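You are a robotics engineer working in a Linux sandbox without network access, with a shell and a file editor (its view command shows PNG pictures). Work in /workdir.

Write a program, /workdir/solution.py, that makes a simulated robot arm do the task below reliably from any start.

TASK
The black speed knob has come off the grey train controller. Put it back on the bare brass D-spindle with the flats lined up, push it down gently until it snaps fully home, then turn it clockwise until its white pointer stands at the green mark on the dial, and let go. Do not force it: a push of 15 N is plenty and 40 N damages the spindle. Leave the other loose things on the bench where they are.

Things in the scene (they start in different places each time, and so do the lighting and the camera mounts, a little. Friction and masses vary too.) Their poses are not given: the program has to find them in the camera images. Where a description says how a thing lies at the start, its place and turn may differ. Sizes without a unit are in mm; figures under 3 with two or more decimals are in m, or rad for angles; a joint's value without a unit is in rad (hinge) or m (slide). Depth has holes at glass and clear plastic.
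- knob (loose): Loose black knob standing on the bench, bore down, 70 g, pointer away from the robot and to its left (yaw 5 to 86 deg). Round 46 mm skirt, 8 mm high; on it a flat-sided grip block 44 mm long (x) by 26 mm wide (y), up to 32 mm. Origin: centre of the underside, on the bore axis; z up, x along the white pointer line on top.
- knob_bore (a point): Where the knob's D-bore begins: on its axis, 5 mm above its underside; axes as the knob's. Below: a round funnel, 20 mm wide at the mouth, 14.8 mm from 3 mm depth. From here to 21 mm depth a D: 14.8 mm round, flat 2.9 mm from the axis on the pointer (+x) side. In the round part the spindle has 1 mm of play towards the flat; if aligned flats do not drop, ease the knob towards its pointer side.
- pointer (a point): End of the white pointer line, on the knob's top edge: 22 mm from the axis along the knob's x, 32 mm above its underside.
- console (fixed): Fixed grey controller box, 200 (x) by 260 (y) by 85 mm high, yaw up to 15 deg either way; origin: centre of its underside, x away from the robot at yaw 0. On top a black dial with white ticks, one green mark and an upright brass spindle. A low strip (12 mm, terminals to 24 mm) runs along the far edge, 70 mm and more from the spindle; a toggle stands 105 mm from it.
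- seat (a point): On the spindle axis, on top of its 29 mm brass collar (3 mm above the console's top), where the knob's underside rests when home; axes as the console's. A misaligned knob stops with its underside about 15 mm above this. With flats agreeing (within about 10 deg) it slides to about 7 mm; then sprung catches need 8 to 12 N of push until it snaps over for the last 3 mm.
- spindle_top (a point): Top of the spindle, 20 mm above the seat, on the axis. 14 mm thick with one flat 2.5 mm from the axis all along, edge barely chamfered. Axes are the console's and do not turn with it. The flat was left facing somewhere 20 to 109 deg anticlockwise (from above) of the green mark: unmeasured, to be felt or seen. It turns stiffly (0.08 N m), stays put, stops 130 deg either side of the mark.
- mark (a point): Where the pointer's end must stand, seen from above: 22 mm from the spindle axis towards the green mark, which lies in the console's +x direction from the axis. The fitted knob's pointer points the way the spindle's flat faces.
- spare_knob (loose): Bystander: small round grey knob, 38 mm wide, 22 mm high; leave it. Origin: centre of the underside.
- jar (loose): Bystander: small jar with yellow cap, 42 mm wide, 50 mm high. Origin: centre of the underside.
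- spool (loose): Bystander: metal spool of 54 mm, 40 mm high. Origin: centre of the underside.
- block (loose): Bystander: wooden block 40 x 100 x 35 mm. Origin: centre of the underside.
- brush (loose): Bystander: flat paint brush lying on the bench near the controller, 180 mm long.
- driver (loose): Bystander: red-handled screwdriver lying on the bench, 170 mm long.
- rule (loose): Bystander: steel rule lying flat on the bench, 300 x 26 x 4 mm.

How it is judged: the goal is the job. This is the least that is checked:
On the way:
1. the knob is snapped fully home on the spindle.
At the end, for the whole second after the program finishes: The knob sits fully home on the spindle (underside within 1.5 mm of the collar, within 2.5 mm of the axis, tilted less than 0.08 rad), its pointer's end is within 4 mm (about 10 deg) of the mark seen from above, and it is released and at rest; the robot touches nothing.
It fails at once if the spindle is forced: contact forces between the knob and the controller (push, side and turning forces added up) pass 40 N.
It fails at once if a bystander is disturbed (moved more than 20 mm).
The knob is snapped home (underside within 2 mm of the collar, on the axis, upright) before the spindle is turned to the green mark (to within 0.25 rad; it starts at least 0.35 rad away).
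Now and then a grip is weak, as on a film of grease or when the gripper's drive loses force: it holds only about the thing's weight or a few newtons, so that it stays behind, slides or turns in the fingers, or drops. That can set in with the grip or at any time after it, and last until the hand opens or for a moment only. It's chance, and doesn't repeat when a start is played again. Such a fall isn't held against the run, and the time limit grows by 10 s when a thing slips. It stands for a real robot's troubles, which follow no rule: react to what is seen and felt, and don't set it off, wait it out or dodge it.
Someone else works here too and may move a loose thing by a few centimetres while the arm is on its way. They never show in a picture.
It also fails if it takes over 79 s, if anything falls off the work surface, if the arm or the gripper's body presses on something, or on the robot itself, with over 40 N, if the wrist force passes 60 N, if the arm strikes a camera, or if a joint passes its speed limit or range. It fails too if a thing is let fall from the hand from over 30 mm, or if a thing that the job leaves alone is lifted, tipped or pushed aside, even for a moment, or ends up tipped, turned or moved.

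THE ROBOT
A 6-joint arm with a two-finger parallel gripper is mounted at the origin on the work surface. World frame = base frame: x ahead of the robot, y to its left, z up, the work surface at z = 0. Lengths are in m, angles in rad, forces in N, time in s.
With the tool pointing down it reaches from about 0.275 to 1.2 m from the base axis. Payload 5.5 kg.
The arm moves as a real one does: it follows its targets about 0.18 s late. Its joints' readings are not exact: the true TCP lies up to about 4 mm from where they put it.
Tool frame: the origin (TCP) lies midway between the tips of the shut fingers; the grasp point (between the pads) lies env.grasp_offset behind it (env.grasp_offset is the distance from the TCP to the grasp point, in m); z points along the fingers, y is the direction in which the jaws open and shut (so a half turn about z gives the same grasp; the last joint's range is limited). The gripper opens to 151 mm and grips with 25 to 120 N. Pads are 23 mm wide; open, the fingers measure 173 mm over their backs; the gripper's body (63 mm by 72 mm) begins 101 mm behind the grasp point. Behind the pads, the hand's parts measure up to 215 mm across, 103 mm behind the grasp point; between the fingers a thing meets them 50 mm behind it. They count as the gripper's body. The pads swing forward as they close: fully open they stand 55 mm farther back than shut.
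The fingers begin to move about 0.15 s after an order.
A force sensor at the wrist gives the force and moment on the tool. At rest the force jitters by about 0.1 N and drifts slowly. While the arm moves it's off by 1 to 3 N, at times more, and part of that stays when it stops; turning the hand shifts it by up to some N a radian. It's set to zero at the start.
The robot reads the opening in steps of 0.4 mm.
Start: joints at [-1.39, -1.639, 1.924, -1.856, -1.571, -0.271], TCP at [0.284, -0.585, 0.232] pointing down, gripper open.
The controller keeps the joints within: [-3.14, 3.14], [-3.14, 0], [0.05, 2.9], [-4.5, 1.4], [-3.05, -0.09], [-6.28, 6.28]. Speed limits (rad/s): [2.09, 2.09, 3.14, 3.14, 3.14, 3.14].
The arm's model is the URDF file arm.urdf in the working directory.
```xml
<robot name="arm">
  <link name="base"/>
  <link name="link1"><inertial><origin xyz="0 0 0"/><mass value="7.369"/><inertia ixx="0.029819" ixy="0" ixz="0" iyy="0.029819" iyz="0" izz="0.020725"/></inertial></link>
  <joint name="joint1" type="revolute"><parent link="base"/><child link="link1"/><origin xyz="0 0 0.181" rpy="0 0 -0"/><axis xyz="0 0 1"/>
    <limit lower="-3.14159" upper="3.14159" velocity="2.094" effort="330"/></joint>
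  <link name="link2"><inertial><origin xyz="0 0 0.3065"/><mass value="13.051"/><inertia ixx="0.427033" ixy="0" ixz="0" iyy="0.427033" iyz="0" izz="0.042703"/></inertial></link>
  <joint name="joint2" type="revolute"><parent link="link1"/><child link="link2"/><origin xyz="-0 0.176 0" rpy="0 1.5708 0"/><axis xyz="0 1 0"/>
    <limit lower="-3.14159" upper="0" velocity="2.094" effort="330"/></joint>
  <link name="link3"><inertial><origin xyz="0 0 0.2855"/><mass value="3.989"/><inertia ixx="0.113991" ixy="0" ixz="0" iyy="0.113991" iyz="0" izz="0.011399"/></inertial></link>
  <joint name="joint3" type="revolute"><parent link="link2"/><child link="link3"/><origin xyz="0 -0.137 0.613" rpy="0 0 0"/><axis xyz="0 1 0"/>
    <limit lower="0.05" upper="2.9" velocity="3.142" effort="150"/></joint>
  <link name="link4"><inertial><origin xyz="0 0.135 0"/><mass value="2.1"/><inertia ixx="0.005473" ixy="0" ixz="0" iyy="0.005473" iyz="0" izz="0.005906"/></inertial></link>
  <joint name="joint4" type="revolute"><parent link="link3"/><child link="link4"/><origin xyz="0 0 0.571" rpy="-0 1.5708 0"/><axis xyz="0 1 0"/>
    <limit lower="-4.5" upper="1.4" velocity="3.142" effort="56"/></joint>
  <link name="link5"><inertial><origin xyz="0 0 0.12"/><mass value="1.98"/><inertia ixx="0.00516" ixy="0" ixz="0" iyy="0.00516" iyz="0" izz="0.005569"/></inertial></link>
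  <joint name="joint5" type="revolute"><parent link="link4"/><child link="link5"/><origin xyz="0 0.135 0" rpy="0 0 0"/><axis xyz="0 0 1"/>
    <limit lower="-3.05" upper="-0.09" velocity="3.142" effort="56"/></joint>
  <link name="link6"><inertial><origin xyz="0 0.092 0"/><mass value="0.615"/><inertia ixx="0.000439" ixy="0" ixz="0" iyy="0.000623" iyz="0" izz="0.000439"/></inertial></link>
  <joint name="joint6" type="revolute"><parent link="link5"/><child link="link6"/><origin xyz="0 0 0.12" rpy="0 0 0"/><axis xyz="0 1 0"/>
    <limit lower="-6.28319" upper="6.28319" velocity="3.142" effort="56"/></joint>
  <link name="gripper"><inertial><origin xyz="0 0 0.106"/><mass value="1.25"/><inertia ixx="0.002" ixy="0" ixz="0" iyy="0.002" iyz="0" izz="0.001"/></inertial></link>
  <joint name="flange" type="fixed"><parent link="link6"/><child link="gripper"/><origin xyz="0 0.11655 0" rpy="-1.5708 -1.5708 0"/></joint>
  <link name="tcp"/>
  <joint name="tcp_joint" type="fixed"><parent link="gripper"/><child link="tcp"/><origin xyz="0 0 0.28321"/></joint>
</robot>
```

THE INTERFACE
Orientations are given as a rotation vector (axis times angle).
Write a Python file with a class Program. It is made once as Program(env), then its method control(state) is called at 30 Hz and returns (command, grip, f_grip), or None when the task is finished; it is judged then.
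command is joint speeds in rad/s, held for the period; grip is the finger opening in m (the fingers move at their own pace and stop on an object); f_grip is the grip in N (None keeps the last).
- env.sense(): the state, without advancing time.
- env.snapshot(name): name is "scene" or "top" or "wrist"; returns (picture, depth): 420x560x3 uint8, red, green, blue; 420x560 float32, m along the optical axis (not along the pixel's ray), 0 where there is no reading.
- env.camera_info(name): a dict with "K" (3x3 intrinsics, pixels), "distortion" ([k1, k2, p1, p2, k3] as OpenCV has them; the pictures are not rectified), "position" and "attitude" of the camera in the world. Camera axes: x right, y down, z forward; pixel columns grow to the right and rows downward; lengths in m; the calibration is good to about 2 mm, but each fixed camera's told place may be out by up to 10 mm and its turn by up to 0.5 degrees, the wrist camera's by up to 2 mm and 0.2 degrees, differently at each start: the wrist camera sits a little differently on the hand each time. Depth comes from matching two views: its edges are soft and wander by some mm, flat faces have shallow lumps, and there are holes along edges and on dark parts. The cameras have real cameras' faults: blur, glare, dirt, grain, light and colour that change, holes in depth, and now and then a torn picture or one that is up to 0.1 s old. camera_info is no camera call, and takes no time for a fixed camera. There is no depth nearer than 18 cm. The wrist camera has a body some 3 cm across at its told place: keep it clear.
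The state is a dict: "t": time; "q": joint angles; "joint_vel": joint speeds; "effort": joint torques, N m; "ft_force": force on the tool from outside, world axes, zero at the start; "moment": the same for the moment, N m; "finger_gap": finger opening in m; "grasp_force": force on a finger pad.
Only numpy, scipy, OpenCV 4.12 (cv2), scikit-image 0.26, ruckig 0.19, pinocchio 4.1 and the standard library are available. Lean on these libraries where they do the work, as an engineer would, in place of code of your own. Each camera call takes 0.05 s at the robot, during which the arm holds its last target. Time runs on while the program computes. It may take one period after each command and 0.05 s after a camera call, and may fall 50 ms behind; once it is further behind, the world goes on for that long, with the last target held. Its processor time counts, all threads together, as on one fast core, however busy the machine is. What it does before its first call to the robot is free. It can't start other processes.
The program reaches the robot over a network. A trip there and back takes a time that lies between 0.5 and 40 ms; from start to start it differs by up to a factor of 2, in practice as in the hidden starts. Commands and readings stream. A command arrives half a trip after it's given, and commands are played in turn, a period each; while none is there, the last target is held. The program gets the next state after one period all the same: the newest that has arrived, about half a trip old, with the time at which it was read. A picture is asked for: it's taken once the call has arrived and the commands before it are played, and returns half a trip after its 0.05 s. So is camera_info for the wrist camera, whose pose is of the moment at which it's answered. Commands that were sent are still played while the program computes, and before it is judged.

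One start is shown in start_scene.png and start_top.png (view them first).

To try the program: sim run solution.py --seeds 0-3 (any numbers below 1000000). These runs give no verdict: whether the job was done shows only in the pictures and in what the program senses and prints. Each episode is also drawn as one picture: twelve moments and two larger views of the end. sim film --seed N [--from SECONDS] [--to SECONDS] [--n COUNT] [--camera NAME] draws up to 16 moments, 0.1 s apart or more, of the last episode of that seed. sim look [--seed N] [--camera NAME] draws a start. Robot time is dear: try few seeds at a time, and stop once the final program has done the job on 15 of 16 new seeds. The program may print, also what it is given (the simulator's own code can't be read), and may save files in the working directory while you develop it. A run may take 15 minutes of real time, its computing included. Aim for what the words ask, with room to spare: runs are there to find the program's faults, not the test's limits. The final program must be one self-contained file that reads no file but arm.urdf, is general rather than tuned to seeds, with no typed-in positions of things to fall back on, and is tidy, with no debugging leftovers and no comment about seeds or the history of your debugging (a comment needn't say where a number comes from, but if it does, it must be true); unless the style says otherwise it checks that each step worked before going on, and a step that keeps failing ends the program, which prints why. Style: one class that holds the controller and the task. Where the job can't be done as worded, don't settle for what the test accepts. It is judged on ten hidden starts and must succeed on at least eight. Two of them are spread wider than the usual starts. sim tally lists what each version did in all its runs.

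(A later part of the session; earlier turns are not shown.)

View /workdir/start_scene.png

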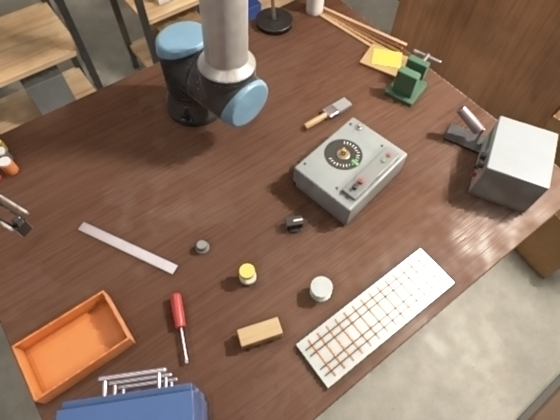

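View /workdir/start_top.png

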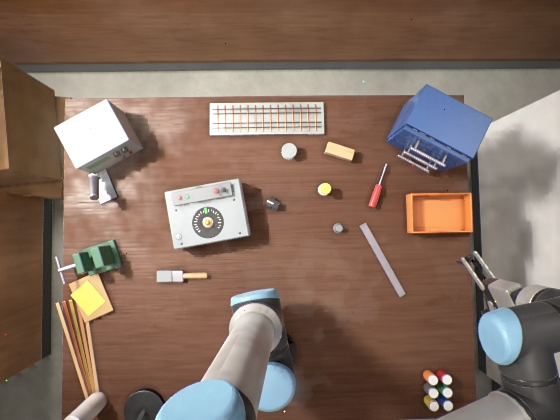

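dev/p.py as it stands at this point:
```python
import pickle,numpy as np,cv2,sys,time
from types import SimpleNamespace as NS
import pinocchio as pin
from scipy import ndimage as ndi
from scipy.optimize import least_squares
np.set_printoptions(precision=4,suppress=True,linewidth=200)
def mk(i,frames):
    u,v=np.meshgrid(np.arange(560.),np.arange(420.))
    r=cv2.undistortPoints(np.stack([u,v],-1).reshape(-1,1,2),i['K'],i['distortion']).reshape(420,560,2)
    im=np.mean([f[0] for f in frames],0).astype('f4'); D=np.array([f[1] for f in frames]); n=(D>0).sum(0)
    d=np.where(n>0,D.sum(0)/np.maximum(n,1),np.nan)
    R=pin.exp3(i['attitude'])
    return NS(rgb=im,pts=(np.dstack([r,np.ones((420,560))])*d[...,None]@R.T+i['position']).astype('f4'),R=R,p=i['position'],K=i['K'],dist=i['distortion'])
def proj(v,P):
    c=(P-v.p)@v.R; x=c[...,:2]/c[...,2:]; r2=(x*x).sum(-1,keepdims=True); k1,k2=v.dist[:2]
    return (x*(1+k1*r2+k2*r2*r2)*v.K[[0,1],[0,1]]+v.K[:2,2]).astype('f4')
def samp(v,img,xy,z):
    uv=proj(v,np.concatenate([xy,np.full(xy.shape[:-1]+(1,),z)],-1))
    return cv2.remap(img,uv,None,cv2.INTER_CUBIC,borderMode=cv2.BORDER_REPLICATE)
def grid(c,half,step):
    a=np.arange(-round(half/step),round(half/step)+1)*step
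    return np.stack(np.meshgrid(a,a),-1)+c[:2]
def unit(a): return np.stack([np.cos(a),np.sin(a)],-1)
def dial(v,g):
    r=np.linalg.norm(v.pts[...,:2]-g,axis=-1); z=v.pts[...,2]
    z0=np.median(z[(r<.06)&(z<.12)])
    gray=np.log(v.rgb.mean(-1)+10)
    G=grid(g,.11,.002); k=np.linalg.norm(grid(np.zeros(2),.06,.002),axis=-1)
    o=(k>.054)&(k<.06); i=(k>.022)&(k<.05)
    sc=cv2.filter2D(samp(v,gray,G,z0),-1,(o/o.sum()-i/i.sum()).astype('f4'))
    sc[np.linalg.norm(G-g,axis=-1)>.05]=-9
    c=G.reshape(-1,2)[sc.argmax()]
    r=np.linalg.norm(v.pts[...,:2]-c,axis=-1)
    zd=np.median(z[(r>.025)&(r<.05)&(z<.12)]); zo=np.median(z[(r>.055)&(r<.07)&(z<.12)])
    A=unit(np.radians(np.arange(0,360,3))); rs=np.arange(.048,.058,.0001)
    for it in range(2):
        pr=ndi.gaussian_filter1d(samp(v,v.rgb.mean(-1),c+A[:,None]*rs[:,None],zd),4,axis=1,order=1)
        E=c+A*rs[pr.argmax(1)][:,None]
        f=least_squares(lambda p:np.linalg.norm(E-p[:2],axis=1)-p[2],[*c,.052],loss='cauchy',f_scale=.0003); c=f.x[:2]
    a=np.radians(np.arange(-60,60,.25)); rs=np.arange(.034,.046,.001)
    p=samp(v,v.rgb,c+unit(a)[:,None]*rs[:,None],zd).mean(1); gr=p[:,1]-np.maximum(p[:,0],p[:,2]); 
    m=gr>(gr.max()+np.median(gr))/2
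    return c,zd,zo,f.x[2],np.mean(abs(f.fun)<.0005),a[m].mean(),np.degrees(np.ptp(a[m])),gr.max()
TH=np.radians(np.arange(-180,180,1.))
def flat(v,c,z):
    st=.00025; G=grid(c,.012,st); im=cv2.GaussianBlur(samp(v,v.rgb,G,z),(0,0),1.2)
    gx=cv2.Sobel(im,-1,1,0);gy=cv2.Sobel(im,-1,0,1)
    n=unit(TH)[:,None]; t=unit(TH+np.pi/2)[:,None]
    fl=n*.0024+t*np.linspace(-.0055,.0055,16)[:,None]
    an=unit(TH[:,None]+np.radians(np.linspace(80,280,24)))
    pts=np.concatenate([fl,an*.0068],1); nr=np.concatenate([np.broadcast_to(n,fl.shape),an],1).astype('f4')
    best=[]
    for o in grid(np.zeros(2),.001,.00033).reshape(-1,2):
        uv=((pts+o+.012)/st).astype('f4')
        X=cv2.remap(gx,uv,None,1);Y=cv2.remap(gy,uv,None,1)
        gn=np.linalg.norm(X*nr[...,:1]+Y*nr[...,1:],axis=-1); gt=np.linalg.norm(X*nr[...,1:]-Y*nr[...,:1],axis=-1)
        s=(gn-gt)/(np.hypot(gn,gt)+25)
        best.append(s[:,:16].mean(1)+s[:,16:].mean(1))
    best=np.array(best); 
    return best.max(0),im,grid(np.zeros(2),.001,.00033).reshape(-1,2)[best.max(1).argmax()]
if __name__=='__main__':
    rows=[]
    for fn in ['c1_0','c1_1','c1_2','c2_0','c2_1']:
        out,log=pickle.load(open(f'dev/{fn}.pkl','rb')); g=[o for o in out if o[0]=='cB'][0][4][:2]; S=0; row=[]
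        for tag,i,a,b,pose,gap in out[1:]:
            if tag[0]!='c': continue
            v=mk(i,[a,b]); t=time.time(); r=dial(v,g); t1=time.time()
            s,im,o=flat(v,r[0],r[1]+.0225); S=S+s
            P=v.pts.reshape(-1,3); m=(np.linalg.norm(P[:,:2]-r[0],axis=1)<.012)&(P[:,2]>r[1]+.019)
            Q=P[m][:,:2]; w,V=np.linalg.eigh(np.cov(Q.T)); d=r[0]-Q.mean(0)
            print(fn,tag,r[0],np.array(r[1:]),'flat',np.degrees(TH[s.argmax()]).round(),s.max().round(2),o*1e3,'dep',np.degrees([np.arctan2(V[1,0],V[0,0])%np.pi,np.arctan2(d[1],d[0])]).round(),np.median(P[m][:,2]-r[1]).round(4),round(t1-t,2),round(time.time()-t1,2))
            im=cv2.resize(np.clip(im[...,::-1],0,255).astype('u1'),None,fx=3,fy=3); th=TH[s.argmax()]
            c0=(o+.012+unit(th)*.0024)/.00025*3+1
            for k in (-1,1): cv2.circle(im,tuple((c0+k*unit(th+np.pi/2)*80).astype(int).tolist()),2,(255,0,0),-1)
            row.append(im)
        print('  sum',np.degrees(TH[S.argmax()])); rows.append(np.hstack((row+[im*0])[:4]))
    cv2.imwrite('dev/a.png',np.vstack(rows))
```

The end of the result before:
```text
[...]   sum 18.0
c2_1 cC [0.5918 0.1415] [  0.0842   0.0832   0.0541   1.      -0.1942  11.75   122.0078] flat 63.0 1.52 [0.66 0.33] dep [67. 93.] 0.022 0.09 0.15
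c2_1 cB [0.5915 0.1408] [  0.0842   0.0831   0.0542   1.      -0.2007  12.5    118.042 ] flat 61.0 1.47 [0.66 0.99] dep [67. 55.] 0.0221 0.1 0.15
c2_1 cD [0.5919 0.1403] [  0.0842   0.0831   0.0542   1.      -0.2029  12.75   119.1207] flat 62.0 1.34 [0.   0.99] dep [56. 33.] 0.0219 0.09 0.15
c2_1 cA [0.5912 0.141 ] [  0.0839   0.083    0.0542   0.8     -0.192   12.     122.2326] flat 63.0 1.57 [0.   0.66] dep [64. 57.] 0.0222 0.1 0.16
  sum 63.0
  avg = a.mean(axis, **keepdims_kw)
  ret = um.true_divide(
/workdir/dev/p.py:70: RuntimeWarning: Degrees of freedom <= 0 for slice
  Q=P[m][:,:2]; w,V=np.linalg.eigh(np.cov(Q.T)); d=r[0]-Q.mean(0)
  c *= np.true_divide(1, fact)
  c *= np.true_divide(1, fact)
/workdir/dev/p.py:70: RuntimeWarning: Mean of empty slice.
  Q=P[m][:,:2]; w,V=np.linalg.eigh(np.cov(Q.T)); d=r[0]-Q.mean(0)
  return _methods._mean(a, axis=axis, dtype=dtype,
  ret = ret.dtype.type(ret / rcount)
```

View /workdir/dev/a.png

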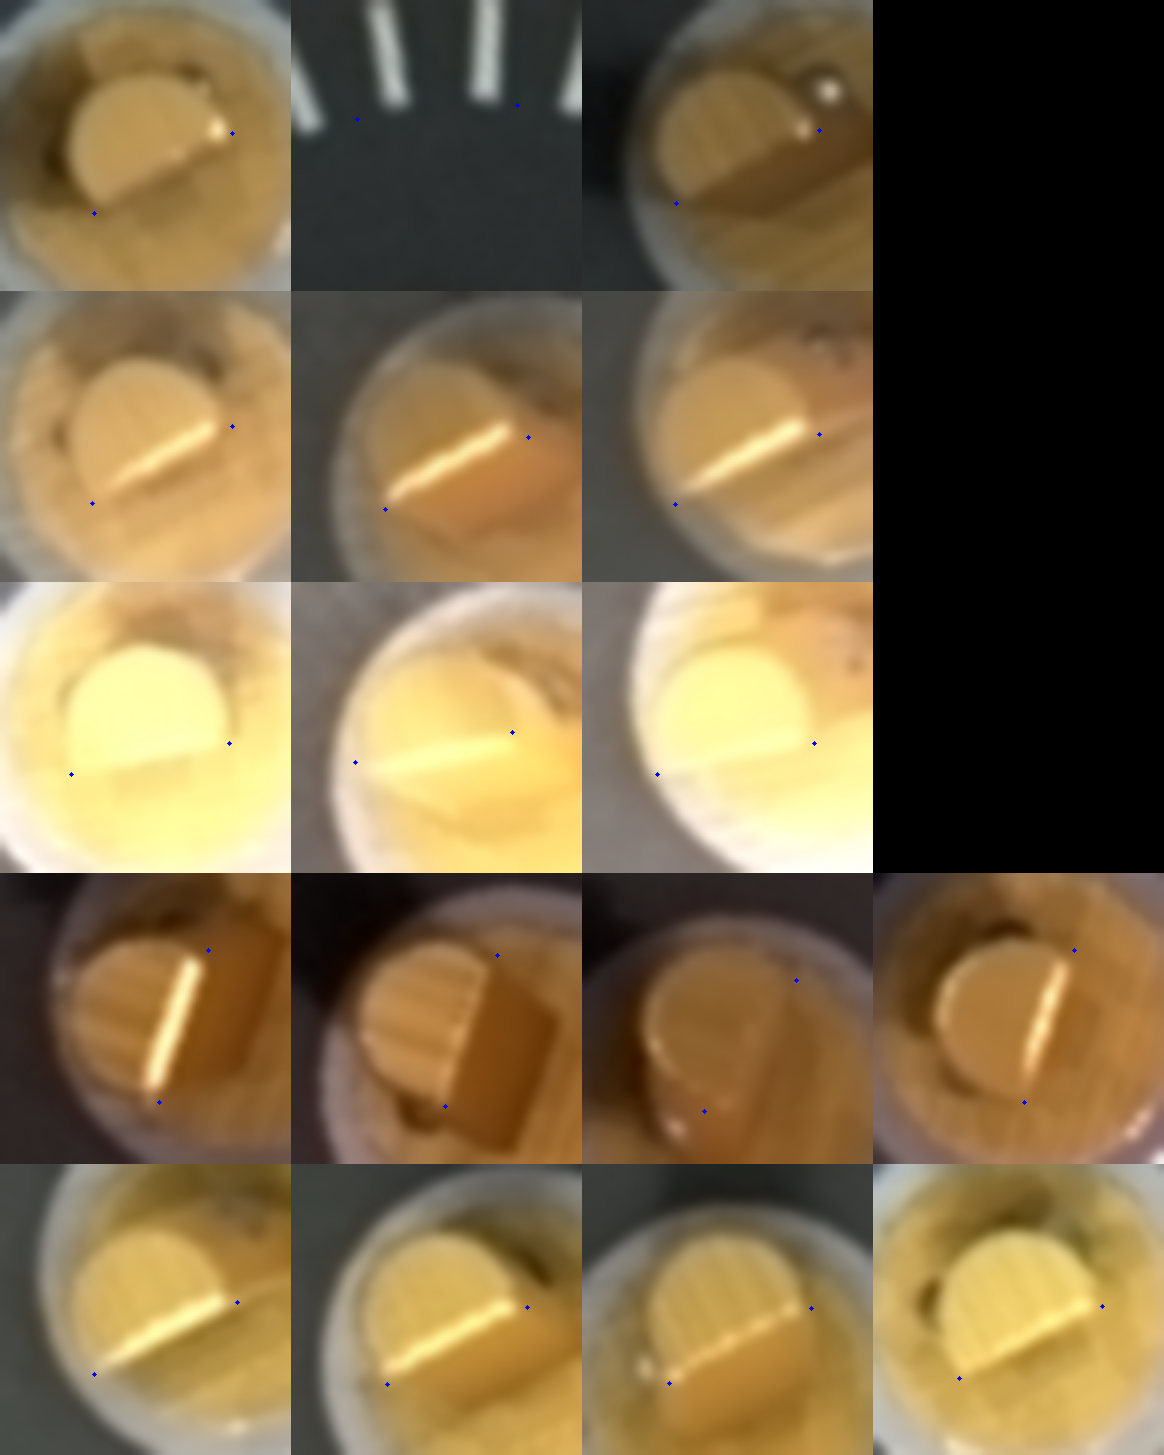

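```bash
cd /workdir; cat > dev/k.py <<'E'
from p import *
rows=[]
for fn,g in (('c1_0',[.5462,-.1048]),('c1_2',[.6535,-.2067]),('c1_1',[.525,-.067])):
    out,log=pickle.load(open(f'{fn}.pkl','rb')); row=[]
    if fn=='c1_0': g=[.57,-.08]
    if fn=='c1_2': g=[.546,-.1048]
    if fn=='c1_1': continue
    for tag,i,a,b,pose,gap in out[1:]:
        if tag not in ('kC','kD','kF'): continue
        v=mk(i,[a,b]); P=v.pts.reshape(-1,3); m=(np.linalg.norm(P[:,:2]-g,axis=1)<.05)&(P[:,2]>.025)&(P[:,2]<.04)
        c=np.median(P[m],0); print(fn,tag,c,m.sum())
        G=grid(c,.035,.00025)
        row.append(np.clip(samp(v,v.rgb,G,c[2])[...,::-1],0,255).astype('u1'))
        z=cv2.remap(v.pts[...,2].copy(),proj(v,np.dstack([G,np.full(G.shape[:2],c[2])])),None,0)
        h=cv2.applyColorMap(np.clip(np.nan_to_num(z)/.04*255,0,255).astype('u1'),cv2.COLORMAP_JET);h[np.isnan(z)]=0; row.append(h)
    rows.append(np.hstack(row))
cv2.imwrite('a.png',np.vstack(rows))
E
cd dev; python k.py
```

View /workdir/dev/a.png

```text
c1_0 kC [ 0.5351 -0.0741  0.0332] 3410
c1_0 kD [ 0.5354 -0.0741  0.0331] 4816
c1_0 kF [ 0.5352 -0.0743  0.0334] 1795
c1_2 kC [ 0.5416 -0.1037  0.0341] 3329
c1_2 kD [ 0.5417 -0.1036  0.0339] 4601
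c1_2 kF [ 0.5411 -0.1037  0.0345] 1769
```

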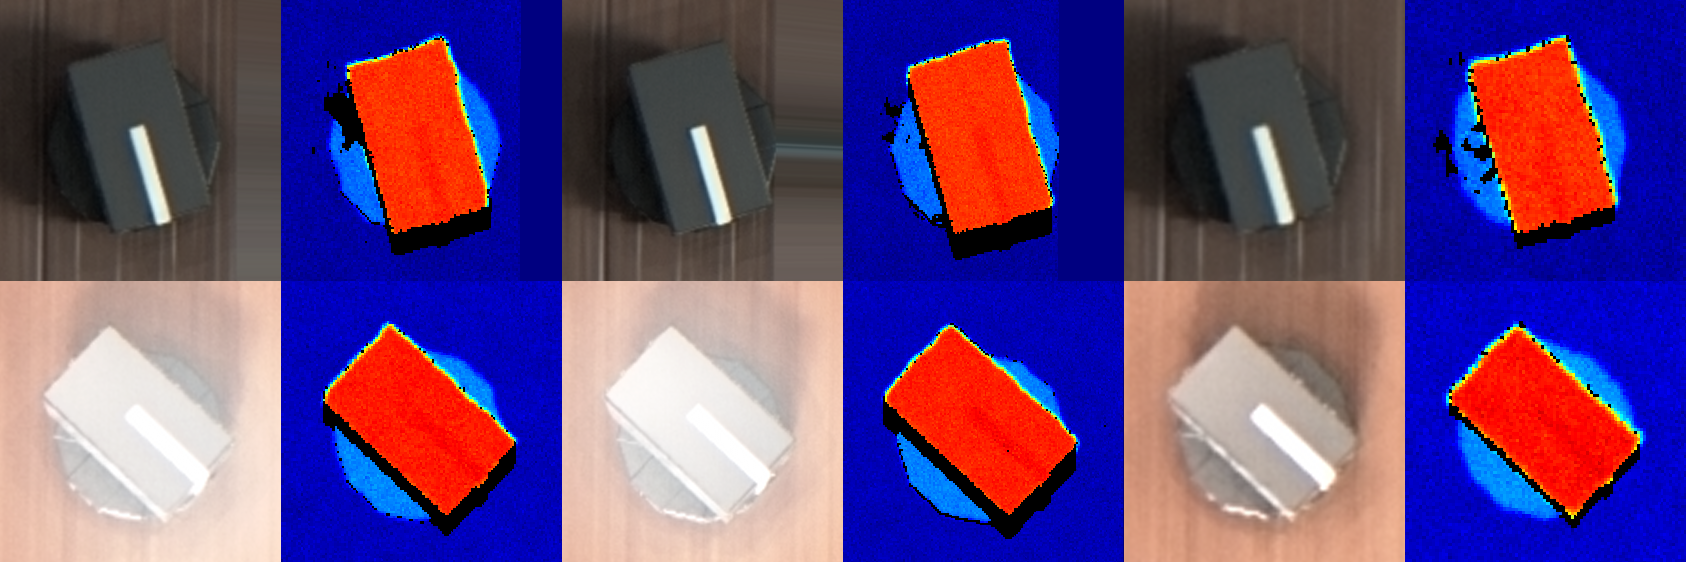

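```bash
cd /workdir; cat > solution.py <<'E'
"""Put the speed knob back on its D-spindle, snap it home and turn it to the green mark.

The hand always points down, so a pose is an array (x, y, z, yaw). A knob's pose is that of the
centre of its underside, with the yaw of its pointer. The task is a generator that yields once per
control period; a step that did not work raises RuntimeError.
"""
from types import SimpleNamespace

import cv2
import numpy as np
import pinocchio as pin
from ruckig import InputParameter, Ruckig, Trajectory
from scipy import ndimage, optimize

DT = 1 / 30
UP = np.array([0.0, 0.0, 1.0, 0.0])

# The things (m).
CONSOLE_SIZE = (0.200, 0.260)
CONSOLE_HEIGHT = 0.085
DIAL_RADIUS = 0.054
SEAT_ABOVE_DIAL = 0.002
SPINDLE_HEIGHT = 0.020
SPINDLE_RADIUS = 0.007
FLAT_OFFSET = 0.0025
KNOB_HEIGHT = 0.032
BLOCK_SIZE = (0.026, 0.044)
LINE_START = -0.0022  # inner end of the white line on the knob's x axis
LINE_WIDTH = 0.004

# The hand (m, N).
WIDE_GAP = 0.150
APPROACH_GAP = 0.042
GRIP_FORCE = 50.0
GRASP_HEIGHT = 0.011  # of the TCP above the knob's underside
TRAVEL_HEIGHT = 0.140
BUMP_FORCE = 10.0

# Fitting the knob (m, N).
HOVER = 0.030  # of the knob's underside above the seat
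FEEL_FORCE = 4.0
SNAP_FORCE = 15.0
ABORT_FORCE = 26.0
COMPLIANCE = 0.0002  # m/s per N
POINTER_TOLERANCE = np.radians(4)

# Limits of speed, acceleration and jerk for (x, y, z, yaw).
FREE = ([0.45, 0.45, 0.25, 1.8], [1.2, 1.2, 1.0, 4.0], [6, 6, 6, 25])
LOADED = ([0.25, 0.25, 0.15, 1.2], [0.6, 0.6, 0.5, 3.0], [4, 4, 4, 20])
CAREFUL = ([0.05, 0.05, 0.03, 0.8], [0.3, 0.3, 0.3, 3.0], [3, 3, 3, 20])

ATTEMPTS = 5


class Program:
    def __init__(self, env):
        self.env = env
        self.model = pin.buildModelFromUrdf("arm.urdf")
        self.data = self.model.createData()
        self.tcp = self.model.getFrameId("tcp")
        self.rays = {}
        self.state = env.sense()
        self.q_target = np.array(self.state["q"], float)
        self.target = self.hand_pose()
        self.gap = WIDE_GAP
        self.camera_error = np.zeros(2)  # of the wrist camera's told place, in the hand's frame
        self.force_swing = np.zeros(2)  # the part of the force offset that turns with the hand
        self.force_zero = np.zeros(3)
        self.seat = None  # pose of the knob when home and at the mark
        self.flat_yaw = None
        self.held = None  # pose of the knob in the hand's frame
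        self.steps = self.task()

    # ------------------------------------------------------------------ geometry

    @staticmethod
    def unit(angle):
        return np.stack([np.cos(angle), np.sin(angle)], -1)

    @staticmethod
    def rot(angle):
        return np.array([[np.cos(angle), -np.sin(angle)], [np.sin(angle), np.cos(angle)]])

    @staticmethod
    def wrap(angle):
        return (angle + np.pi) % (2 * np.pi) - np.pi

    @staticmethod
    def grid(half, step):
        """Points of a square lattice about the origin, x along the columns."""
        ticks = np.arange(-round(half / step), round(half / step) + 1) * step
        return np.stack(np.meshgrid(ticks, ticks), -1)

    def compose(self, frame, local):
        return frame + np.r_[self.rot(frame[3]) @ local[:2], local[2:]]

    def relative(self, frame, pose):
        step = pose - frame
        return np.r_[self.rot(-frame[3]) @ step[:2], step[2], self.wrap(step[3])]

    def hand_for(self, knob):
        """The hand's pose that gives the held knob this pose."""
        return self.compose(knob, self.relative(self.held, np.zeros(4)))

    # ---------------------------------------------------------------- controller

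    def control(self, state):
        self.state = state
        try:
            next(self.steps)
        except StopIteration:
            return None
        except RuntimeError as error:
            print(f"Gave up: {error}")
            return None
        q = self.inverse_kinematics(self.target)
        speeds = (q - self.q_target) / DT
        speeds /= max(1.0, np.max(np.abs(speeds) / (0.8 * self.model.velocityLimit)))
        self.q_target += speeds * DT
        return speeds, self.gap, GRIP_FORCE

    def forward_kinematics(self, q):
        pin.framesForwardKinematics(self.model, self.data, q)
        return self.data.oMf[self.tcp]

    def inverse_kinematics(self, pose):
        goal = pin.SE3(pin.rpy.rpyToMatrix(np.pi, 0.0, pose[3]), pose[:3])
        q = self.q_target.copy()
        for _ in range(3):
            error = pin.log6(self.forward_kinematics(q).actInv(goal)).vector
            jacobian = pin.computeFrameJacobian(self.model, self.data, q, self.tcp)
            q += np.linalg.solve(jacobian, error)
        return np.clip(q, self.model.lowerPositionLimit + 0.02, self.model.upperPositionLimit - 0.02)

    def hand_pose(self):
        frame = self.forward_kinematics(np.asarray(self.state["q"], float))
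        return np.r_[frame.translation, np.arctan2(frame.rotation[1, 0], frame.rotation[0, 0])]

    def force(self):
        swing = self.rot(self.hand_pose()[3]) @ self.force_swing
        return self.state["ft_force"] - np.r_[swing, 0.0] - self.force_zero

    def mean_force(self):
        total = np.zeros(3)
        for _ in range(5):
            yield
            total += self.force()
        return total / 5

    def tare(self):
        self.force_zero = self.force_zero + (yield from self.mean_force())

    def wait(self, seconds):
        for _ in range(round(seconds / DT)):
            yield

    def settle(self):
        """Wait for the arm to catch up with its target."""
        for _ in range(round(1.0 / DT)):
            yield
            lag = self.relative(self.target, self.hand_pose())
            if np.linalg.norm(lag[:3]) < 0.0002 and abs(lag[3]) < 0.002:
                return

    def move(self, goal, limits=FREE, stop=None):
        """Send the target to a pose. Returns False if stop() came true on the way."""
        request = InputParameter(4)
        request.current_position = self.target
        request.target_position = np.r_[goal[:3], self.wrap(goal[3])]
        request.max_velocity, request.max_acceleration, request.max_jerk = limits
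        path = Trajectory(4)
        Ruckig(4).calculate(request, path)
        for t in np.arange(DT, path.duration + DT, DT):
            if stop and stop():
                return False
            self.target = np.array(path.at_time(min(t, path.duration))[0])
            yield
        return True

    def rise(self, height, limits=FREE, stop=None):
        return (yield from self.move(self.target + UP * max(0.0, height - self.target[2]), limits, stop))

    def lower(self, goal, touch=BUMP_FORCE):
        """Go down slowly and stop at a touch. Returns whether the goal was reached."""
        if (yield from self.move(goal, CAREFUL, lambda: self.force()[2] > touch)):
            yield from self.settle()
            return True
        self.target = self.hand_pose() + UP * 0.001
        yield from self.settle()
        return False

    def open_hand(self, gap=APPROACH_GAP):
        self.gap, self.held = gap, None
        for _ in range(round(2.0 / DT)):
            yield
            if abs(self.state["finger_gap"] - gap) < 0.002:
                return
        raise RuntimeError("the hand does not open")

    def grip_lost(self):
        return abs(self.state["finger_gap"] - BLOCK_SIZE[0]) > 0.004

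    # ------------------------------------------------------------------- cameras

    def look(self, camera="wrist"):
        """A view with the arm at rest: the median of three pictures, and their points in the world."""
        yield from self.settle()
        pictures, depths = zip(*(self.env.snapshot(camera) for _ in range(3)))
        info = self.env.camera_info(camera)
        if camera not in self.rays:
            rows, columns = np.indices(depths[0].shape, np.float32)
            pixels = np.stack([columns, rows], -1).reshape(-1, 1, 2)
            rays = cv2.undistortPoints(pixels, info["K"], info["distortion"]).reshape(*rows.shape, 2)
            self.rays[camera] = np.dstack([rays, np.ones_like(rows)])
        position = np.array(info["position"], float)
        if camera == "wrist":
            position[:2] -= self.rot(self.target[3]) @ self.camera_error
        rotation = pin.exp3(np.asarray(info["attitude"], float))
        depth = self.median_of_three(*depths)
        depth[depth == 0] = np.nan
        points = (self.rays[camera] * depth[..., None]) @ rotation.T + position
        return SimpleNamespace(rgb=self.median_of_three(*pictures).astype(np.float32), points=points,
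                               position=position, rotation=rotation, K=info["K"], distortion=info["distortion"])

    @staticmethod
    def median_of_three(a, b, c):
        return np.maximum(np.minimum(a, b), np.minimum(np.maximum(a, b), c))

    @staticmethod
    def sample(view, image, xy, z):
        """What an image of the view shows at a 2-D array of points in the level plane at height z."""
        local = (np.dstack([xy, np.full(xy.shape[:2], z)]) - view.position) @ view.rotation
        x, y = local[..., 0] / local[..., 2], local[..., 1] / local[..., 2]
        k1, k2, p1, p2, k3 = view.distortion
        r2 = x * x + y * y
        radial = 1 + r2 * (k1 + r2 * (k2 + r2 * k3))
        u = view.K[0, 0] * (x * radial + 2 * p1 * x * y + p2 * (r2 + 2 * x * x)) + view.K[0, 2]
        v = view.K[1, 1] * (y * radial + 2 * p2 * x * y + p1 * (r2 + 2 * y * y)) + view.K[1, 2]
        return cv2.remap(image, u.astype(np.float32), v.astype(np.float32), cv2.INTER_LINEAR,
                         borderMode=cv2.BORDER_REPLICATE)

    @staticmethod
    def blobs(view, low, high, min_pixels):
        """Connected patches between two heights, each with its smallest rectangle seen from above."""
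        height = view.points[..., 2]
        mask = ((height > low) & (height < high)).astype(np.uint8)
        mask = cv2.morphologyEx(cv2.medianBlur(mask, 3), cv2.MORPH_OPEN, np.ones((3, 3), np.uint8))
        labels, _ = ndimage.label(mask)
        for label, box in enumerate(ndimage.find_objects(labels), 1):
            inside = (labels[box] == label) & (height[box] > low) & (height[box] < high)
            if inside.sum() < min_pixels:
                continue
            points = view.points[box][inside]
            centre, size, degrees = cv2.minAreaRect(points[:, :2].astype(np.float32))
            yield SimpleNamespace(centre=np.array(centre), size=np.sort(size),
                                  yaw=np.radians(degrees + 90 * (size[0] < size[1])),
                                  top=np.percentile(points[:, 2], 70), colour=np.median(view.rgb[box][inside], 0))

    def look_from_above(self):
        """The overhead camera's view, with heights counted from the bench."""
        view = yield from self.look("top")
        points = view.points[::5, ::5].reshape(-1, 3)
        level, band = np.zeros(3), 0.03
        for _ in range(3):
            basis = np.c_[points[:, :2], np.ones(len(points))]
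            near = np.abs(points[:, 2] - basis @ level) < band
            level = np.linalg.lstsq(basis[near], points[near, 2], rcond=None)[0]
            band /= 2
        view.points[..., 2] -= view.points[..., :2] @ level[:2] + level[2]
        return view

    # ------------------------------------------------------- seeing the controller

    def find_console(self, view):
        """Rough place of the spindle and yaw of the console in the overhead view."""
        boxes = list(self.blobs(view, CONSOLE_HEIGHT - 0.02, CONSOLE_HEIGHT + 0.04, 1000))
        box = min(boxes, key=lambda b: np.abs(b.size - CONSOLE_SIZE).max(), default=None)
        if box is None or np.abs(box.size - CONSOLE_SIZE).max() > 0.04:
            raise RuntimeError("the controller is not in the overhead picture")
        return self.find_dark_disc(view, box.centre, CONSOLE_HEIGHT), box.yaw % np.pi - np.pi / 2

    def find_dark_disc(self, view, near, z):
        lattice = self.grid(0.11, 0.002)
        radius = np.linalg.norm(self.grid(0.06, 0.002), axis=-1)
        outside, inside = (radius > DIAL_RADIUS) & (radius < 0.062), (radius > 0.022) & (radius < DIAL_RADIUS)
        kernel = outside / outside.sum() - inside / inside.sum()
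        score = cv2.filter2D(np.log(self.sample(view, view.rgb, lattice + near, z).mean(-1) + 10), -1, kernel)
        score[np.linalg.norm(lattice, axis=-1) > 0.05] = -np.inf
        return near + lattice.reshape(-1, 2)[score.argmax()]

    def measure_dial(self, view, near):
        """The dial's centre and the direction of its green mark as a pose, or None."""
        centre = self.find_dark_disc(view, near, CONSOLE_HEIGHT)
        radius = np.linalg.norm(view.points[..., :2] - centre, axis=-1)
        heights = view.points[..., 2][(radius > 0.025) & (radius < 0.05)]
        if len(heights) < 300:
            return None
        z = np.median(heights)

        spokes = self.unit(np.radians(np.arange(0, 360, 3)))
        radii = DIAL_RADIUS + np.arange(-0.005, 0.005, 0.0001)
        for _ in range(2):
            profiles = self.sample(view, view.rgb, centre + spokes[:, None] * radii[:, None], z).mean(-1)
            rim = centre + spokes * radii[ndimage.gaussian_filter1d(profiles, 5, order=1).argmax(1), None]
            fit = optimize.least_squares(lambda p: np.linalg.norm(rim - p[:2], axis=1) - p[2],
                                         [*centre, DIAL_RADIUS], loss="cauchy", f_scale=0.0003)
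            centre = fit.x[:2]
        if np.mean(np.abs(fit.fun) < 0.0006) < 0.6 or abs(fit.x[2] - DIAL_RADIUS) > 0.002:
            return None

        angles = np.radians(np.arange(-90, 90, 0.25))
        ring = centre + self.unit(angles)[:, None] * np.arange(0.034, 0.046, 0.001)[:, None]
        red, green, blue = self.sample(view, view.rgb, ring, z).mean(1).T
        greenness = ndimage.gaussian_filter1d(green - (red + blue) / 2, 3)
        greenness -= np.median(greenness)
        if greenness.max() < 12:
            return None
        runs, _ = ndimage.label(greenness > greenness.max() / 2)
        return np.r_[centre, z, angles[runs == runs[greenness.argmax()]].mean()]

    def score_flat(self, view, dial, yaws):
        """How well the edges at the spindle's top match a D with its flat facing each yaw."""
        half, step = 0.012, 0.00025
        patch = self.sample(view, view.rgb, dial[:2] + self.grid(half, step),
                            dial[2] + SEAT_ABOVE_DIAL + SPINDLE_HEIGHT)
        patch = cv2.GaussianBlur(patch, (0, 0), 1.2)
        gradients = cv2.Sobel(patch, -1, 1, 0), cv2.Sobel(patch, -1, 0, 1)
        facing, along = self.unit(yaws)[:, None], self.unit(yaws + np.pi / 2)[:, None]
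        flat = facing * FLAT_OFFSET + along * np.linspace(-0.0055, 0.0055, 20)[:, None]
        arc = self.unit(yaws[:, None] + np.radians(np.linspace(80, 280, 20)))
        outline = np.hstack([flat, arc * (SPINDLE_RADIUS - 0.0002)])
        normals = np.hstack([np.broadcast_to(facing, flat.shape), arc]).astype(np.float32)
        nx, ny = normals[..., :1], normals[..., 1:]
        scores = []
        for shift in self.grid(0.001, 0.00033).reshape(-1, 2):
            pixels = ((outline + shift + half) / step).astype(np.float32)
            gx, gy = (cv2.remap(g, pixels, None, cv2.INTER_LINEAR) for g in gradients)
            across = np.linalg.norm(gx * nx + gy * ny, axis=-1)
            aside = np.linalg.norm(gx * ny - gy * nx, axis=-1)
            scores.append(np.mean((across - aside) / (np.hypot(across, aside) + 25), 1))
        return np.max(scores, 0)

    # ------------------------------------------------------------- seeing the knob

    def knob_candidates(self, view, min_pixels):
        """Rough poses of things that look like the knob's grip block, the likeliest first."""
        found = []
        for base in (0.0, CONSOLE_HEIGHT + 0.010):
            for blob in self.blobs(view, base + 0.019, base + 0.065, min_pixels):
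                misfit = np.sum(((blob.size - BLOCK_SIZE) / 0.007) ** 2)
                if base == 0:
                    misfit += ((blob.top - KNOB_HEIGHT) / 0.005) ** 2
                if misfit < 12 and 0.28 < np.linalg.norm(blob.centre) < 1.1:
                    pose = np.r_[blob.centre, blob.top - KNOB_HEIGHT, (blob.yaw + np.pi / 4) % np.pi - np.pi / 4]
                    found.append((misfit + blob.colour.max() / 40 + np.ptp(blob.colour) / 15, pose))
        return [pose for _, pose in sorted(found, key=lambda entry: entry[0])]

    def top_face(self, view, knob):
        """Height of the knob's top on its axis and the face's slope along the pointer, or None."""
        points = view.points.reshape(-1, 3)
        points = points[np.abs(points[:, 2] - knob[2] - KNOB_HEIGHT) < 0.016]
        x, y = ((points[:, :2] - knob[:2]) @ self.rot(knob[3])).T
        inside = (np.abs(x) < 0.017) & (np.abs(y) < 0.008)
        if inside.sum() < 120:
            return None
        x, z = x[inside], points[inside, 2]
        fit = optimize.least_squares(lambda p: p[0] + p[1] * x - z, [np.median(z), 0.0],
                                     loss="cauchy", f_scale=0.001)
        return fit.x if np.mean(np.abs(fit.fun) < 0.003) > 0.7 else None

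    def measure_knob(self, view, guess, turns=(0.0,)):
        """Pose and slope of the knob near a guess, from its white line and top face, or None."""
        step, half, reach = 0.0005, 0.019, 0.014
        x, y = np.moveaxis(self.grid(half, step), -1, 0)
        template = np.clip((x - LINE_START) / step + 0.5, 0, 1) * np.clip((LINE_WIDTH / 2 - abs(y)) / step + 0.5, 0, 1)
        rows, columns = np.abs(y[:, 0]) < 0.0071, x[0] > -0.0101
        template = cv2.GaussianBlur(template.astype(np.float32), (0, 0), 1.0)[rows][:, columns]
        corner = np.array([x[0, columns][0], y[rows, 0][0]])
        lattice = self.grid(half + reach, step)
        white = view.rgb.min(-1)

        def patch(pose):
            return self.sample(view, white, pose[:2] + lattice @ self.rot(pose[3]).T, pose[2] + KNOB_HEIGHT)

        face = self.top_face(view, guess)
        if face is None:
            return None
        matches = []
        for yaw in np.add.outer(turns, [-0.24, -0.12, 0.0, 0.12, 0.24]).ravel() + guess[3]:
            pose = np.r_[guess[:2], face[0] - KNOB_HEIGHT, yaw]
            _, score, _, pixel = cv2.minMaxLoc(cv2.matchTemplate(patch(pose), template, cv2.TM_CCOEFF_NORMED))
            matches.append((score, self.compose(pose, np.r_[lattice[pixel[::-1]] - corner, 0, 0])))
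        knob = max(matches, key=lambda match: match[0])[1]

        face = self.top_face(view, knob)
        if face is None:
            return None
        knob[2] = face[0] - KNOB_HEIGHT
        warp = np.c_[np.eye(2), (corner - lattice[0, 0]) / step].astype(np.float32)
        try:
            score, warp = cv2.findTransformECC(template, patch(knob), warp, cv2.MOTION_EUCLIDEAN,
                                               (cv2.TERM_CRITERIA_COUNT + cv2.TERM_CRITERIA_EPS, 40, 1e-5), None, 3)
        except cv2.error:
            return None
        if score < 0.7:
            return None
        origin = lattice[0, 0] + warp @ np.r_[-corner, step]
        knob = self.compose(knob, np.r_[origin, 0, np.arctan2(warp[1, 0], warp[0, 0])])
        return SimpleNamespace(pose=np.r_[knob[:3], self.wrap(knob[3])], slope=face[1], score=score)

    def spot_knob(self, guess):
        """Look for the loose knob below the hand, where it is expected and then all round."""
        view = yield from self.look()
        for rough in [guess, *self.knob_candidates(view, 200)[:3]]:
            seen = self.measure_knob(view, rough, (0.0, np.pi))
            if seen:
                return seen.pose
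        return None

    def check_held(self):
        """Measure the knob in the hand anew. Returns how far it has shifted there."""
        for _ in range(2):
            view = yield from self.look()
            hand = self.hand_pose()
            seen = None if self.grip_lost() else self.measure_knob(view, self.compose(hand, self.held))
            if seen:
                break
        else:
            raise RuntimeError("the knob is not in the hand")
        before, self.held = self.held, self.relative(hand, seen.pose)
        if abs(seen.slope) > 0.1:
            raise RuntimeError("the knob has tipped in the fingers")
        return np.linalg.norm((self.held - before)[:3])

    # ---------------------------------------------------------------------- task

    def task(self):
        overhead = yield from self.look_from_above()
        spindle, yaw = self.find_console(overhead)
        guesses = self.knob_candidates(overhead, 25)
        yield from self.survey(spindle, yaw)
        knob = None
        for _ in range(ATTEMPTS):
            try:
                if knob is None:
                    knob = yield from self.search(guesses)
                knob = yield from self.grasp(knob)
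                if not self.on_spindle(knob):
                    yield from self.carry(knob)
                yield from self.press_home()
                yield from self.turn()
                problem = "the knob is not home with its pointer at the mark"
            except RuntimeError as error:
                problem = str(error)
                print(f"{self.state['t']:.1f} s: {problem}")
            knob, guesses = (yield from self.let_go(knob)), []
            if knob is not None and self.is_home(knob) and abs(self.wrap(knob[3] - self.seat[3])) < POINTER_TOLERANCE:
                print(f"Done at {self.state['t']:.1f} s")
                return
        raise RuntimeError(f"{problem}, after {ATTEMPTS} attempts")

    def on_spindle(self, knob):
        return np.linalg.norm(knob[:2] - self.seat[:2]) < 0.004 and knob[2] - self.seat[2] < 0.018

    def is_home(self, knob):
        return self.on_spindle(knob) and knob[2] - self.seat[2] < 0.002

    def survey(self, spindle, yaw):
        """See the dial with the hand turned several ways: finds the seat, the flat and the sensors' offsets."""
        yield from self.move(np.r_[spindle, self.target[2] - 0.04, yaw])
        flats = np.radians(np.arange(5, 130))
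        turns, dials, forces, score = [], [], [], 0.0
        for turn in yaw + np.array([0.0, 0.9, 1.8, 1.35, 0.45, -0.45]):
            yield from self.move(np.r_[spindle, CONSOLE_HEIGHT + 0.04, turn])
            view = yield from self.look()
            dial = self.measure_dial(view, spindle)
            if dial is None:
                continue
            score += self.score_flat(view, dial, dial[3] + flats)
            spindle = dial[:2]
            turns.append(np.c_[np.eye(2), self.rot(turn) @ np.eye(2)])
            dials.append(dial)
            forces.append((yield from self.mean_force())[:2])
            if len(dials) == 3:
                break
        else:
            raise RuntimeError("the dial cannot be made out")
        # Each reading is a part fixed in the world plus a part that turns with the hand.
        dials = np.array(dials)
        readings = np.c_[dials[:, :2].ravel(), np.ravel(forces)]
        fixed, turning = np.split(np.linalg.lstsq(np.vstack(turns), readings, rcond=None)[0], 2)
        self.camera_error, self.force_swing = turning.T
        self.seat = np.r_[fixed[:, 0], dials[:, 2].mean() + SEAT_ABOVE_DIAL, np.median(dials[:, 3])]
        self.flat_yaw = self.seat[3] + flats[ndimage.gaussian_filter1d(score, 2).argmax()]

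    def search(self, guesses):
        """Find the knob with the wrist camera; if the guesses fail, get new ones from the overhead camera."""
        self.gap = APPROACH_GAP
        for fresh in (False, True):
            if fresh:
                yield from self.rise(TRAVEL_HEIGHT + 0.05)
                yield from self.move(self.parking)
                guesses = self.knob_candidates((yield from self.look_from_above()), 25)
            for guess in guesses[:3]:
                height = max(TRAVEL_HEIGHT, guess[2] + KNOB_HEIGHT + 0.02)
                yield from self.rise(height)
                yield from self.move(np.r_[guess[:2], height, guess[3]])
                knob = yield from self.spot_knob(guess)
                if knob is not None:
                    return knob
        raise RuntimeError("the knob is not to be seen standing anywhere")

    def grasp(self, knob):
        """Take the knob by its flat sides, following it if it was moved. Returns where it stood."""
        yield from self.open_hand()
        for _ in range(4):
            above = knob + UP * (KNOB_HEIGHT + 0.008)
            if np.linalg.norm(above[:2] - self.target[:2]) > 0.005 or abs(above[3] - self.target[3]) > 0.2:
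                yield from self.rise(TRAVEL_HEIGHT)
                yield from self.move(np.r_[above[:2], max(self.target[2], above[2]), above[3]])
            yield from self.move(above)
            expected, knob = knob, (yield from self.spot_knob(knob))
            if knob is None:
                raise RuntimeError("the knob is no longer below the hand")
            if np.linalg.norm(knob[:2] - expected[:2]) < 0.004 and abs(knob[3] - expected[3]) < 0.15:
                break
        else:
            raise RuntimeError("the knob does not stay in one place")
        yield from self.tare()
        if not (yield from self.lower(knob + UP * GRASP_HEIGHT)):
            raise RuntimeError("the fingers met something on the way down")
        self.gap, self.held = 0.0, self.relative(self.target, knob)
        yield from self.wait(0.7)
        yield from self.check_held()
        return knob

    def carry(self, stand):
        """Lift the knob and bring it over the spindle, flat to flat."""
        yield from self.rise(self.target[2] + 0.010, LOADED)
        if (yield from self.check_held()) > 0.0025:
            raise RuntimeError("the knob slid in the fingers when lifted")
        hover = np.r_[self.seat[:2], self.seat[2] + HOVER, self.flat_yaw]
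        if not ((yield from self.rise(self.hand_for(hover)[2], LOADED, self.grip_lost))
                and (yield from self.move(self.hand_for(hover), LOADED, self.grip_lost))):
            raise RuntimeError("the knob fell from the hand")
        yield from self.check_held()
        yield from self.move(self.hand_for(hover - UP * (HOVER - SPINDLE_HEIGHT - 0.002)), CAREFUL)
        yield from self.settle()
        yield from self.tare()

    def comply(self, push, max_speed, spin=0.0, side=(0.0, 0.0)):
        """One period of force control: press the knob down, give way sideways, turn about its axis."""
        force = self.force()
        if np.linalg.norm(force) > ABORT_FORCE:
            self.target = self.hand_pose() + UP * 0.001
            raise RuntimeError("the knob meets too much force")
        if self.grip_lost():
            raise RuntimeError("the knob has slipped in the fingers")
        lateral = force[:2] + side
        lateral *= max(0.0, 1 - 0.7 / (np.linalg.norm(lateral) + 1e-9))
        velocity = np.r_[np.clip(2 * COMPLIANCE * lateral, -0.004, 0.004), 0.0, spin]
        velocity[2] = max_speed * np.clip((force[2] - push) / (max_speed / COMPLIANCE), -1, 1)
        if force[2] < 1.5 < push:
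            velocity[2] = -max_speed
        self.target = self.hand_for(self.compose(self.target, self.held) + velocity * DT)
        yield

    def height(self):
        """Of the held knob above the seat."""
        return self.hand_pose()[2] + self.held[2] - self.seat[2]

    def press(self, push, max_speed, until=-0.008):
        """Press down until the knob is below a height (True) or stands the push without moving (False)."""
        heights = []
        for _ in range(round(12 / DT)):
            yield from self.comply(push, max_speed)
            if self.height() < until:
                return True
            heights = heights + [self.height()] if self.force()[2] > push - 1.5 else []
            if len(heights) > 10 and heights[-10] - heights[-1] < 0.0001:
                return False
        raise RuntimeError("the push does not settle")

    def align_flats(self):
        """With the knob resting on the spindle, ease it towards its pointer and turn it until it drops."""
        start = self.height()
        for offset in np.radians([0, 14, -14, 30, -30]):
            for period in range(round(6 / DT)):
                yaw = self.target[3] + self.held[3]
                remaining = max(self.flat_yaw + offset, self.seat[3] + 0.3) - yaw
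                if abs(remaining) < 0.005 and period > 20:
                    break
                resting = self.force()[2] > FEEL_FORCE / 2
                yield from self.comply(FEEL_FORCE, 0.003, np.clip(remaining / DT, -0.25, 0.25) * resting,
                                       2.5 * self.unit(yaw))
                if self.height() < start - 0.003:
                    return
        raise RuntimeError("the flats do not line up")

    def press_home(self):
        if not (yield from self.press(FEEL_FORCE, 0.004, until=0.011)):
            yield from self.check_held()
            if self.height() > 0.011:
                yield from self.align_flats()
        yield from self.press(SNAP_FORCE, 0.004)
        for _ in range(round(2 / DT)):
            yield from self.comply(1.0, 0.004)
            if self.force()[2] < 4:
                break
        yield from self.check_held()
        if not self.is_home(self.compose(self.hand_pose(), self.held)):
            raise RuntimeError("the knob did not snap home")

    def turn(self):
        spin = 0.0
        for _ in range(round(10 / DT)):
            remaining = self.wrap(self.seat[3] - self.target[3] - self.held[3])
            if abs(remaining) < 0.003:
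                break
            spin += np.clip(np.clip(4 * remaining, -0.5, 0.5) - spin, -2 * DT, 2 * DT)
            yield from self.comply(1.0, 0.002, spin)
        for _ in range(10):
            yield from self.comply(1.0, 0.002)

    def let_go(self, knob):
        """Release the knob where it is safe, draw back and see where it stands."""
        if self.held is not None:
            knob = self.compose(self.hand_pose(), self.held)
        yield from self.open_hand()
        if knob is None:
            return None
        yield from self.rise(knob[2] + KNOB_HEIGHT + 0.008)
        return (yield from self.spot_knob(knob))
E
cat > dev/hook.py <<'E'


import pickle, os, time
_Base = Program
class Program(_Base):
    def __init__(s, env):
        s.log=[]; s.ev=[]; s.n=0
        os.makedirs('dev/runs',exist_ok=True)
        s.dir='dev/runs/%03d'%len(os.listdir('dev/runs')); os.makedirs(s.dir); print(s.dir)
        super().__init__(env); s.lf=open(s.dir+'/log.bin','wb',buffering=0)
    def control(s, st):
        r=super().control(st)
        s.lf.write(np.r_[st['t'],s.target,s.hand_pose(),s.force(),st['moment'],st['finger_gap'],st['grasp_force'],s.height() if s.held is not None else np.nan].tobytes())
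        return r
    def look(s,camera='wrist'):
        v=yield from super().look(camera)
        d=dict(vars(v)); d['rgb']=v.rgb.astype('u1'); d['points']=v.points.astype('f4')
        pickle.dump((d,s.hand_pose(),s.held,s.state['t']),open(s.dir+'/v%02d.pkl'%s.n,'wb')); s.n+=1
        return v
    def f(s,p): return None if p is None else '(%.1f %.1f %.1f | %.1f)'%(*(p[:3]*1e3),np.degrees(p[3]))
    def survey(s,*a):
        yield from super().survey(*a)
        print('%.1f seat'%s.state['t'],s.f(s.seat),'flat %.0f'%np.degrees(s.flat_yaw),'cam',(s.camera_error*1e3).round(1),'swing',s.force_swing.round(1))
    def measure_dial(s,*a):
        r=super().measure_dial(*a)
        if r is None: print('no dial v%d'%(s.n-1))
        return r
    def measure_knob(s,*a):
        r=super().measure_knob(*a)
        if r is None: print('%.1f v%d no knob at'%(s.state['t'],s.n-1),s.f(a[1]))
        else: print('%.1f v%d'%(s.state['t'],s.n-1),'held '+s.f(s.relative(s.hand_pose(),r.pose)) if s.held is not None else 'free '+s.f(r.pose),'seat '+s.f(s.relative(s.seat,r.pose)) if np.linalg.norm(r.pose[:2]-s.seat[:2])<.02 else '','slope %.3f score %.2f gap %.1f'%(r.slope,r.score,s.state['finger_gap']*1e3))
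        return r
    def align_flats(s):
        print('%.1f ALIGN h=%.1f'%(s.state['t'],s.height()*1e3))
        r=yield from super().align_flats()
        print('%.1f aligned yaw %.1f'%(s.state['t'],np.degrees(s.target[3]+s.held[3]))); return r
E
cat > dev/run.sh <<'E'
cd /workdir; cat solution.py dev/hook.py > dev/traced.py; sim run dev/traced.py --seeds $1
E
cat > dev/off.py <<'E'
import sys; sys.path.insert(0,'/workdir'); sys.path.insert(0,'/workdir/dev')
from p import *
import solution
class Env:
    def sense(s): return dict(q=np.array([-1.39,-1.639,1.924,-1.856,-1.571,-.271]),t=0)
    def snapshot(s,n): return s.fr
    def camera_info(s,n): return s.i
env=Env(); P=solution.Program(env)
def run(g):
    try:
        while 1: next(g)
    except StopIteration as e: return e.value
def load(r,n):
    d,h,held,t=pickle.load(open('/workdir/dev/runs/%03d/v%02d.pkl'%(r,n),'rb')); v=NS(**d); v.rgb=v.rgb.astype('f4'); v.points=v.points.astype(float); return v,h,held,t
if __name__=='__main__':
    for fn in ['c1_0','c1_1','c1_2','c2_0','c2_1']:
        out,log=pickle.load(open(f'dev/{fn}.pkl','rb'))
        env.i,env.fr=out[0][1:3]; t=time.time(); v=run(P.look_from_above()); print(fn,P.find_console(v),P.knob_candidates(v,25),time.time()-t)
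        for tag,i,a,b,pose,gap in out[1:]:
            env.i,env.fr=i,a; t=time.time()
            if tag in('kC','kF'): print('  ',tag,run(P.spot_knob(np.r_[pose[:2],0,0])),time.time()-t)
            if tag=='cC': v=run(P.look()); d=P.measure_dial(v,pose[:2]); print('  ',d,np.argmax(P.score_flat(v,d,np.radians(np.arange(130)))),time.time()-t)
E
python dev/off.py
```

```text
c1_0 (array([0.4441, 0.2591]), np.float64(0.22605116063101383)) [array([ 0.5253, -0.0648, -0.0003,  1.2886]), array([-0.136 ,  0.4589, -0.0091,  1.0236]), array([-0.1328,  0.6269,  0.1132,  1.3856]), array([ 0.5913, -0.1374,  0.0146,  2.3464])] 0.19379854202270508
   [0.4514 0.2483 0.0876 0.2334] 64 0.2556126117706299
   kC [ 0.5348 -0.0753  0.0013  1.2921] 0.1239171028137207
   kF [ 0.5347 -0.0755  0.0015  1.2907] 0.12465214729309082
c1_1 (array([0.5745, 0.2766]), np.float64(-0.1986136272500929)) [array([ 0.6534, -0.2068, -0.0024,  0.357 ]), array([-0.1257,  0.6129,  0.1136,  1.0395]), array([ 0.5763, -0.677 , -0.0013,  1.5827])] 0.06504082679748535
   [ 0.5639  0.2748  0.0869 -0.1898] 63 0.09988570213317871
   kC None 0.1002800464630127
   kF None 0.11510181427001953
c1_2 (array([0.5783, 0.2794]), np.float64(-0.2518881674863105)) [array([ 0.5462, -0.105 , -0.0011,  0.6271]), array([-0.1168,  0.6154,  0.1156,  1.2676]), array([ 0.6733, -0.5564,  0.1227,  1.6575]), array([-0.1608,  0.4996, -0.0097, -0.4125]), array([ 0.574 , -0.5903,  0.0004,  1.5457])] 0.05677676200866699
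   [ 0.5691  0.2798  0.0889 -0.2334] 78 0.11776614189147949
   kC [ 0.5404 -0.105   0.0022  0.7479] 0.11097955703735352
   kF [ 0.5403 -0.1051  0.0027  0.7558] 0.11792922019958496
c2_0 (array([0.5007, 0.2812]), np.float64(-0.11733221972616592)) [array([ 0.4449, -0.1978, -0.0023, -0.061 ]), array([ 0.6524, -0.5767,  0.0148,  1.7847]), array([-0.1308,  0.6198,  0.1164,  1.1525]), array([ 0.6065, -0.3891, -0.0077, -0.0421])] 0.04746603965759277
   [ 0.5025  0.2831  0.085  -0.0938] 18 0.08929967880249023
   kC None 0.047280073165893555
   kF None 0.03989124298095703
c2_1 (array([0.5838, 0.1402]), np.float64(-0.2131078814828491)) [array([ 0.5765, -0.2723, -0.0006,  1.5828]), array([-0.1362,  0.6171,  0.1149,  0.9174]), array([ 0.5315, -0.3412, -0.0068, -0.2226])] 0.05976414680480957
   [ 0.5918  0.1415  0.0842 -0.192 ] 62 0.10000491142272949
   kC None 0.03688764572143555
   kF None 0.09951162338256836
```

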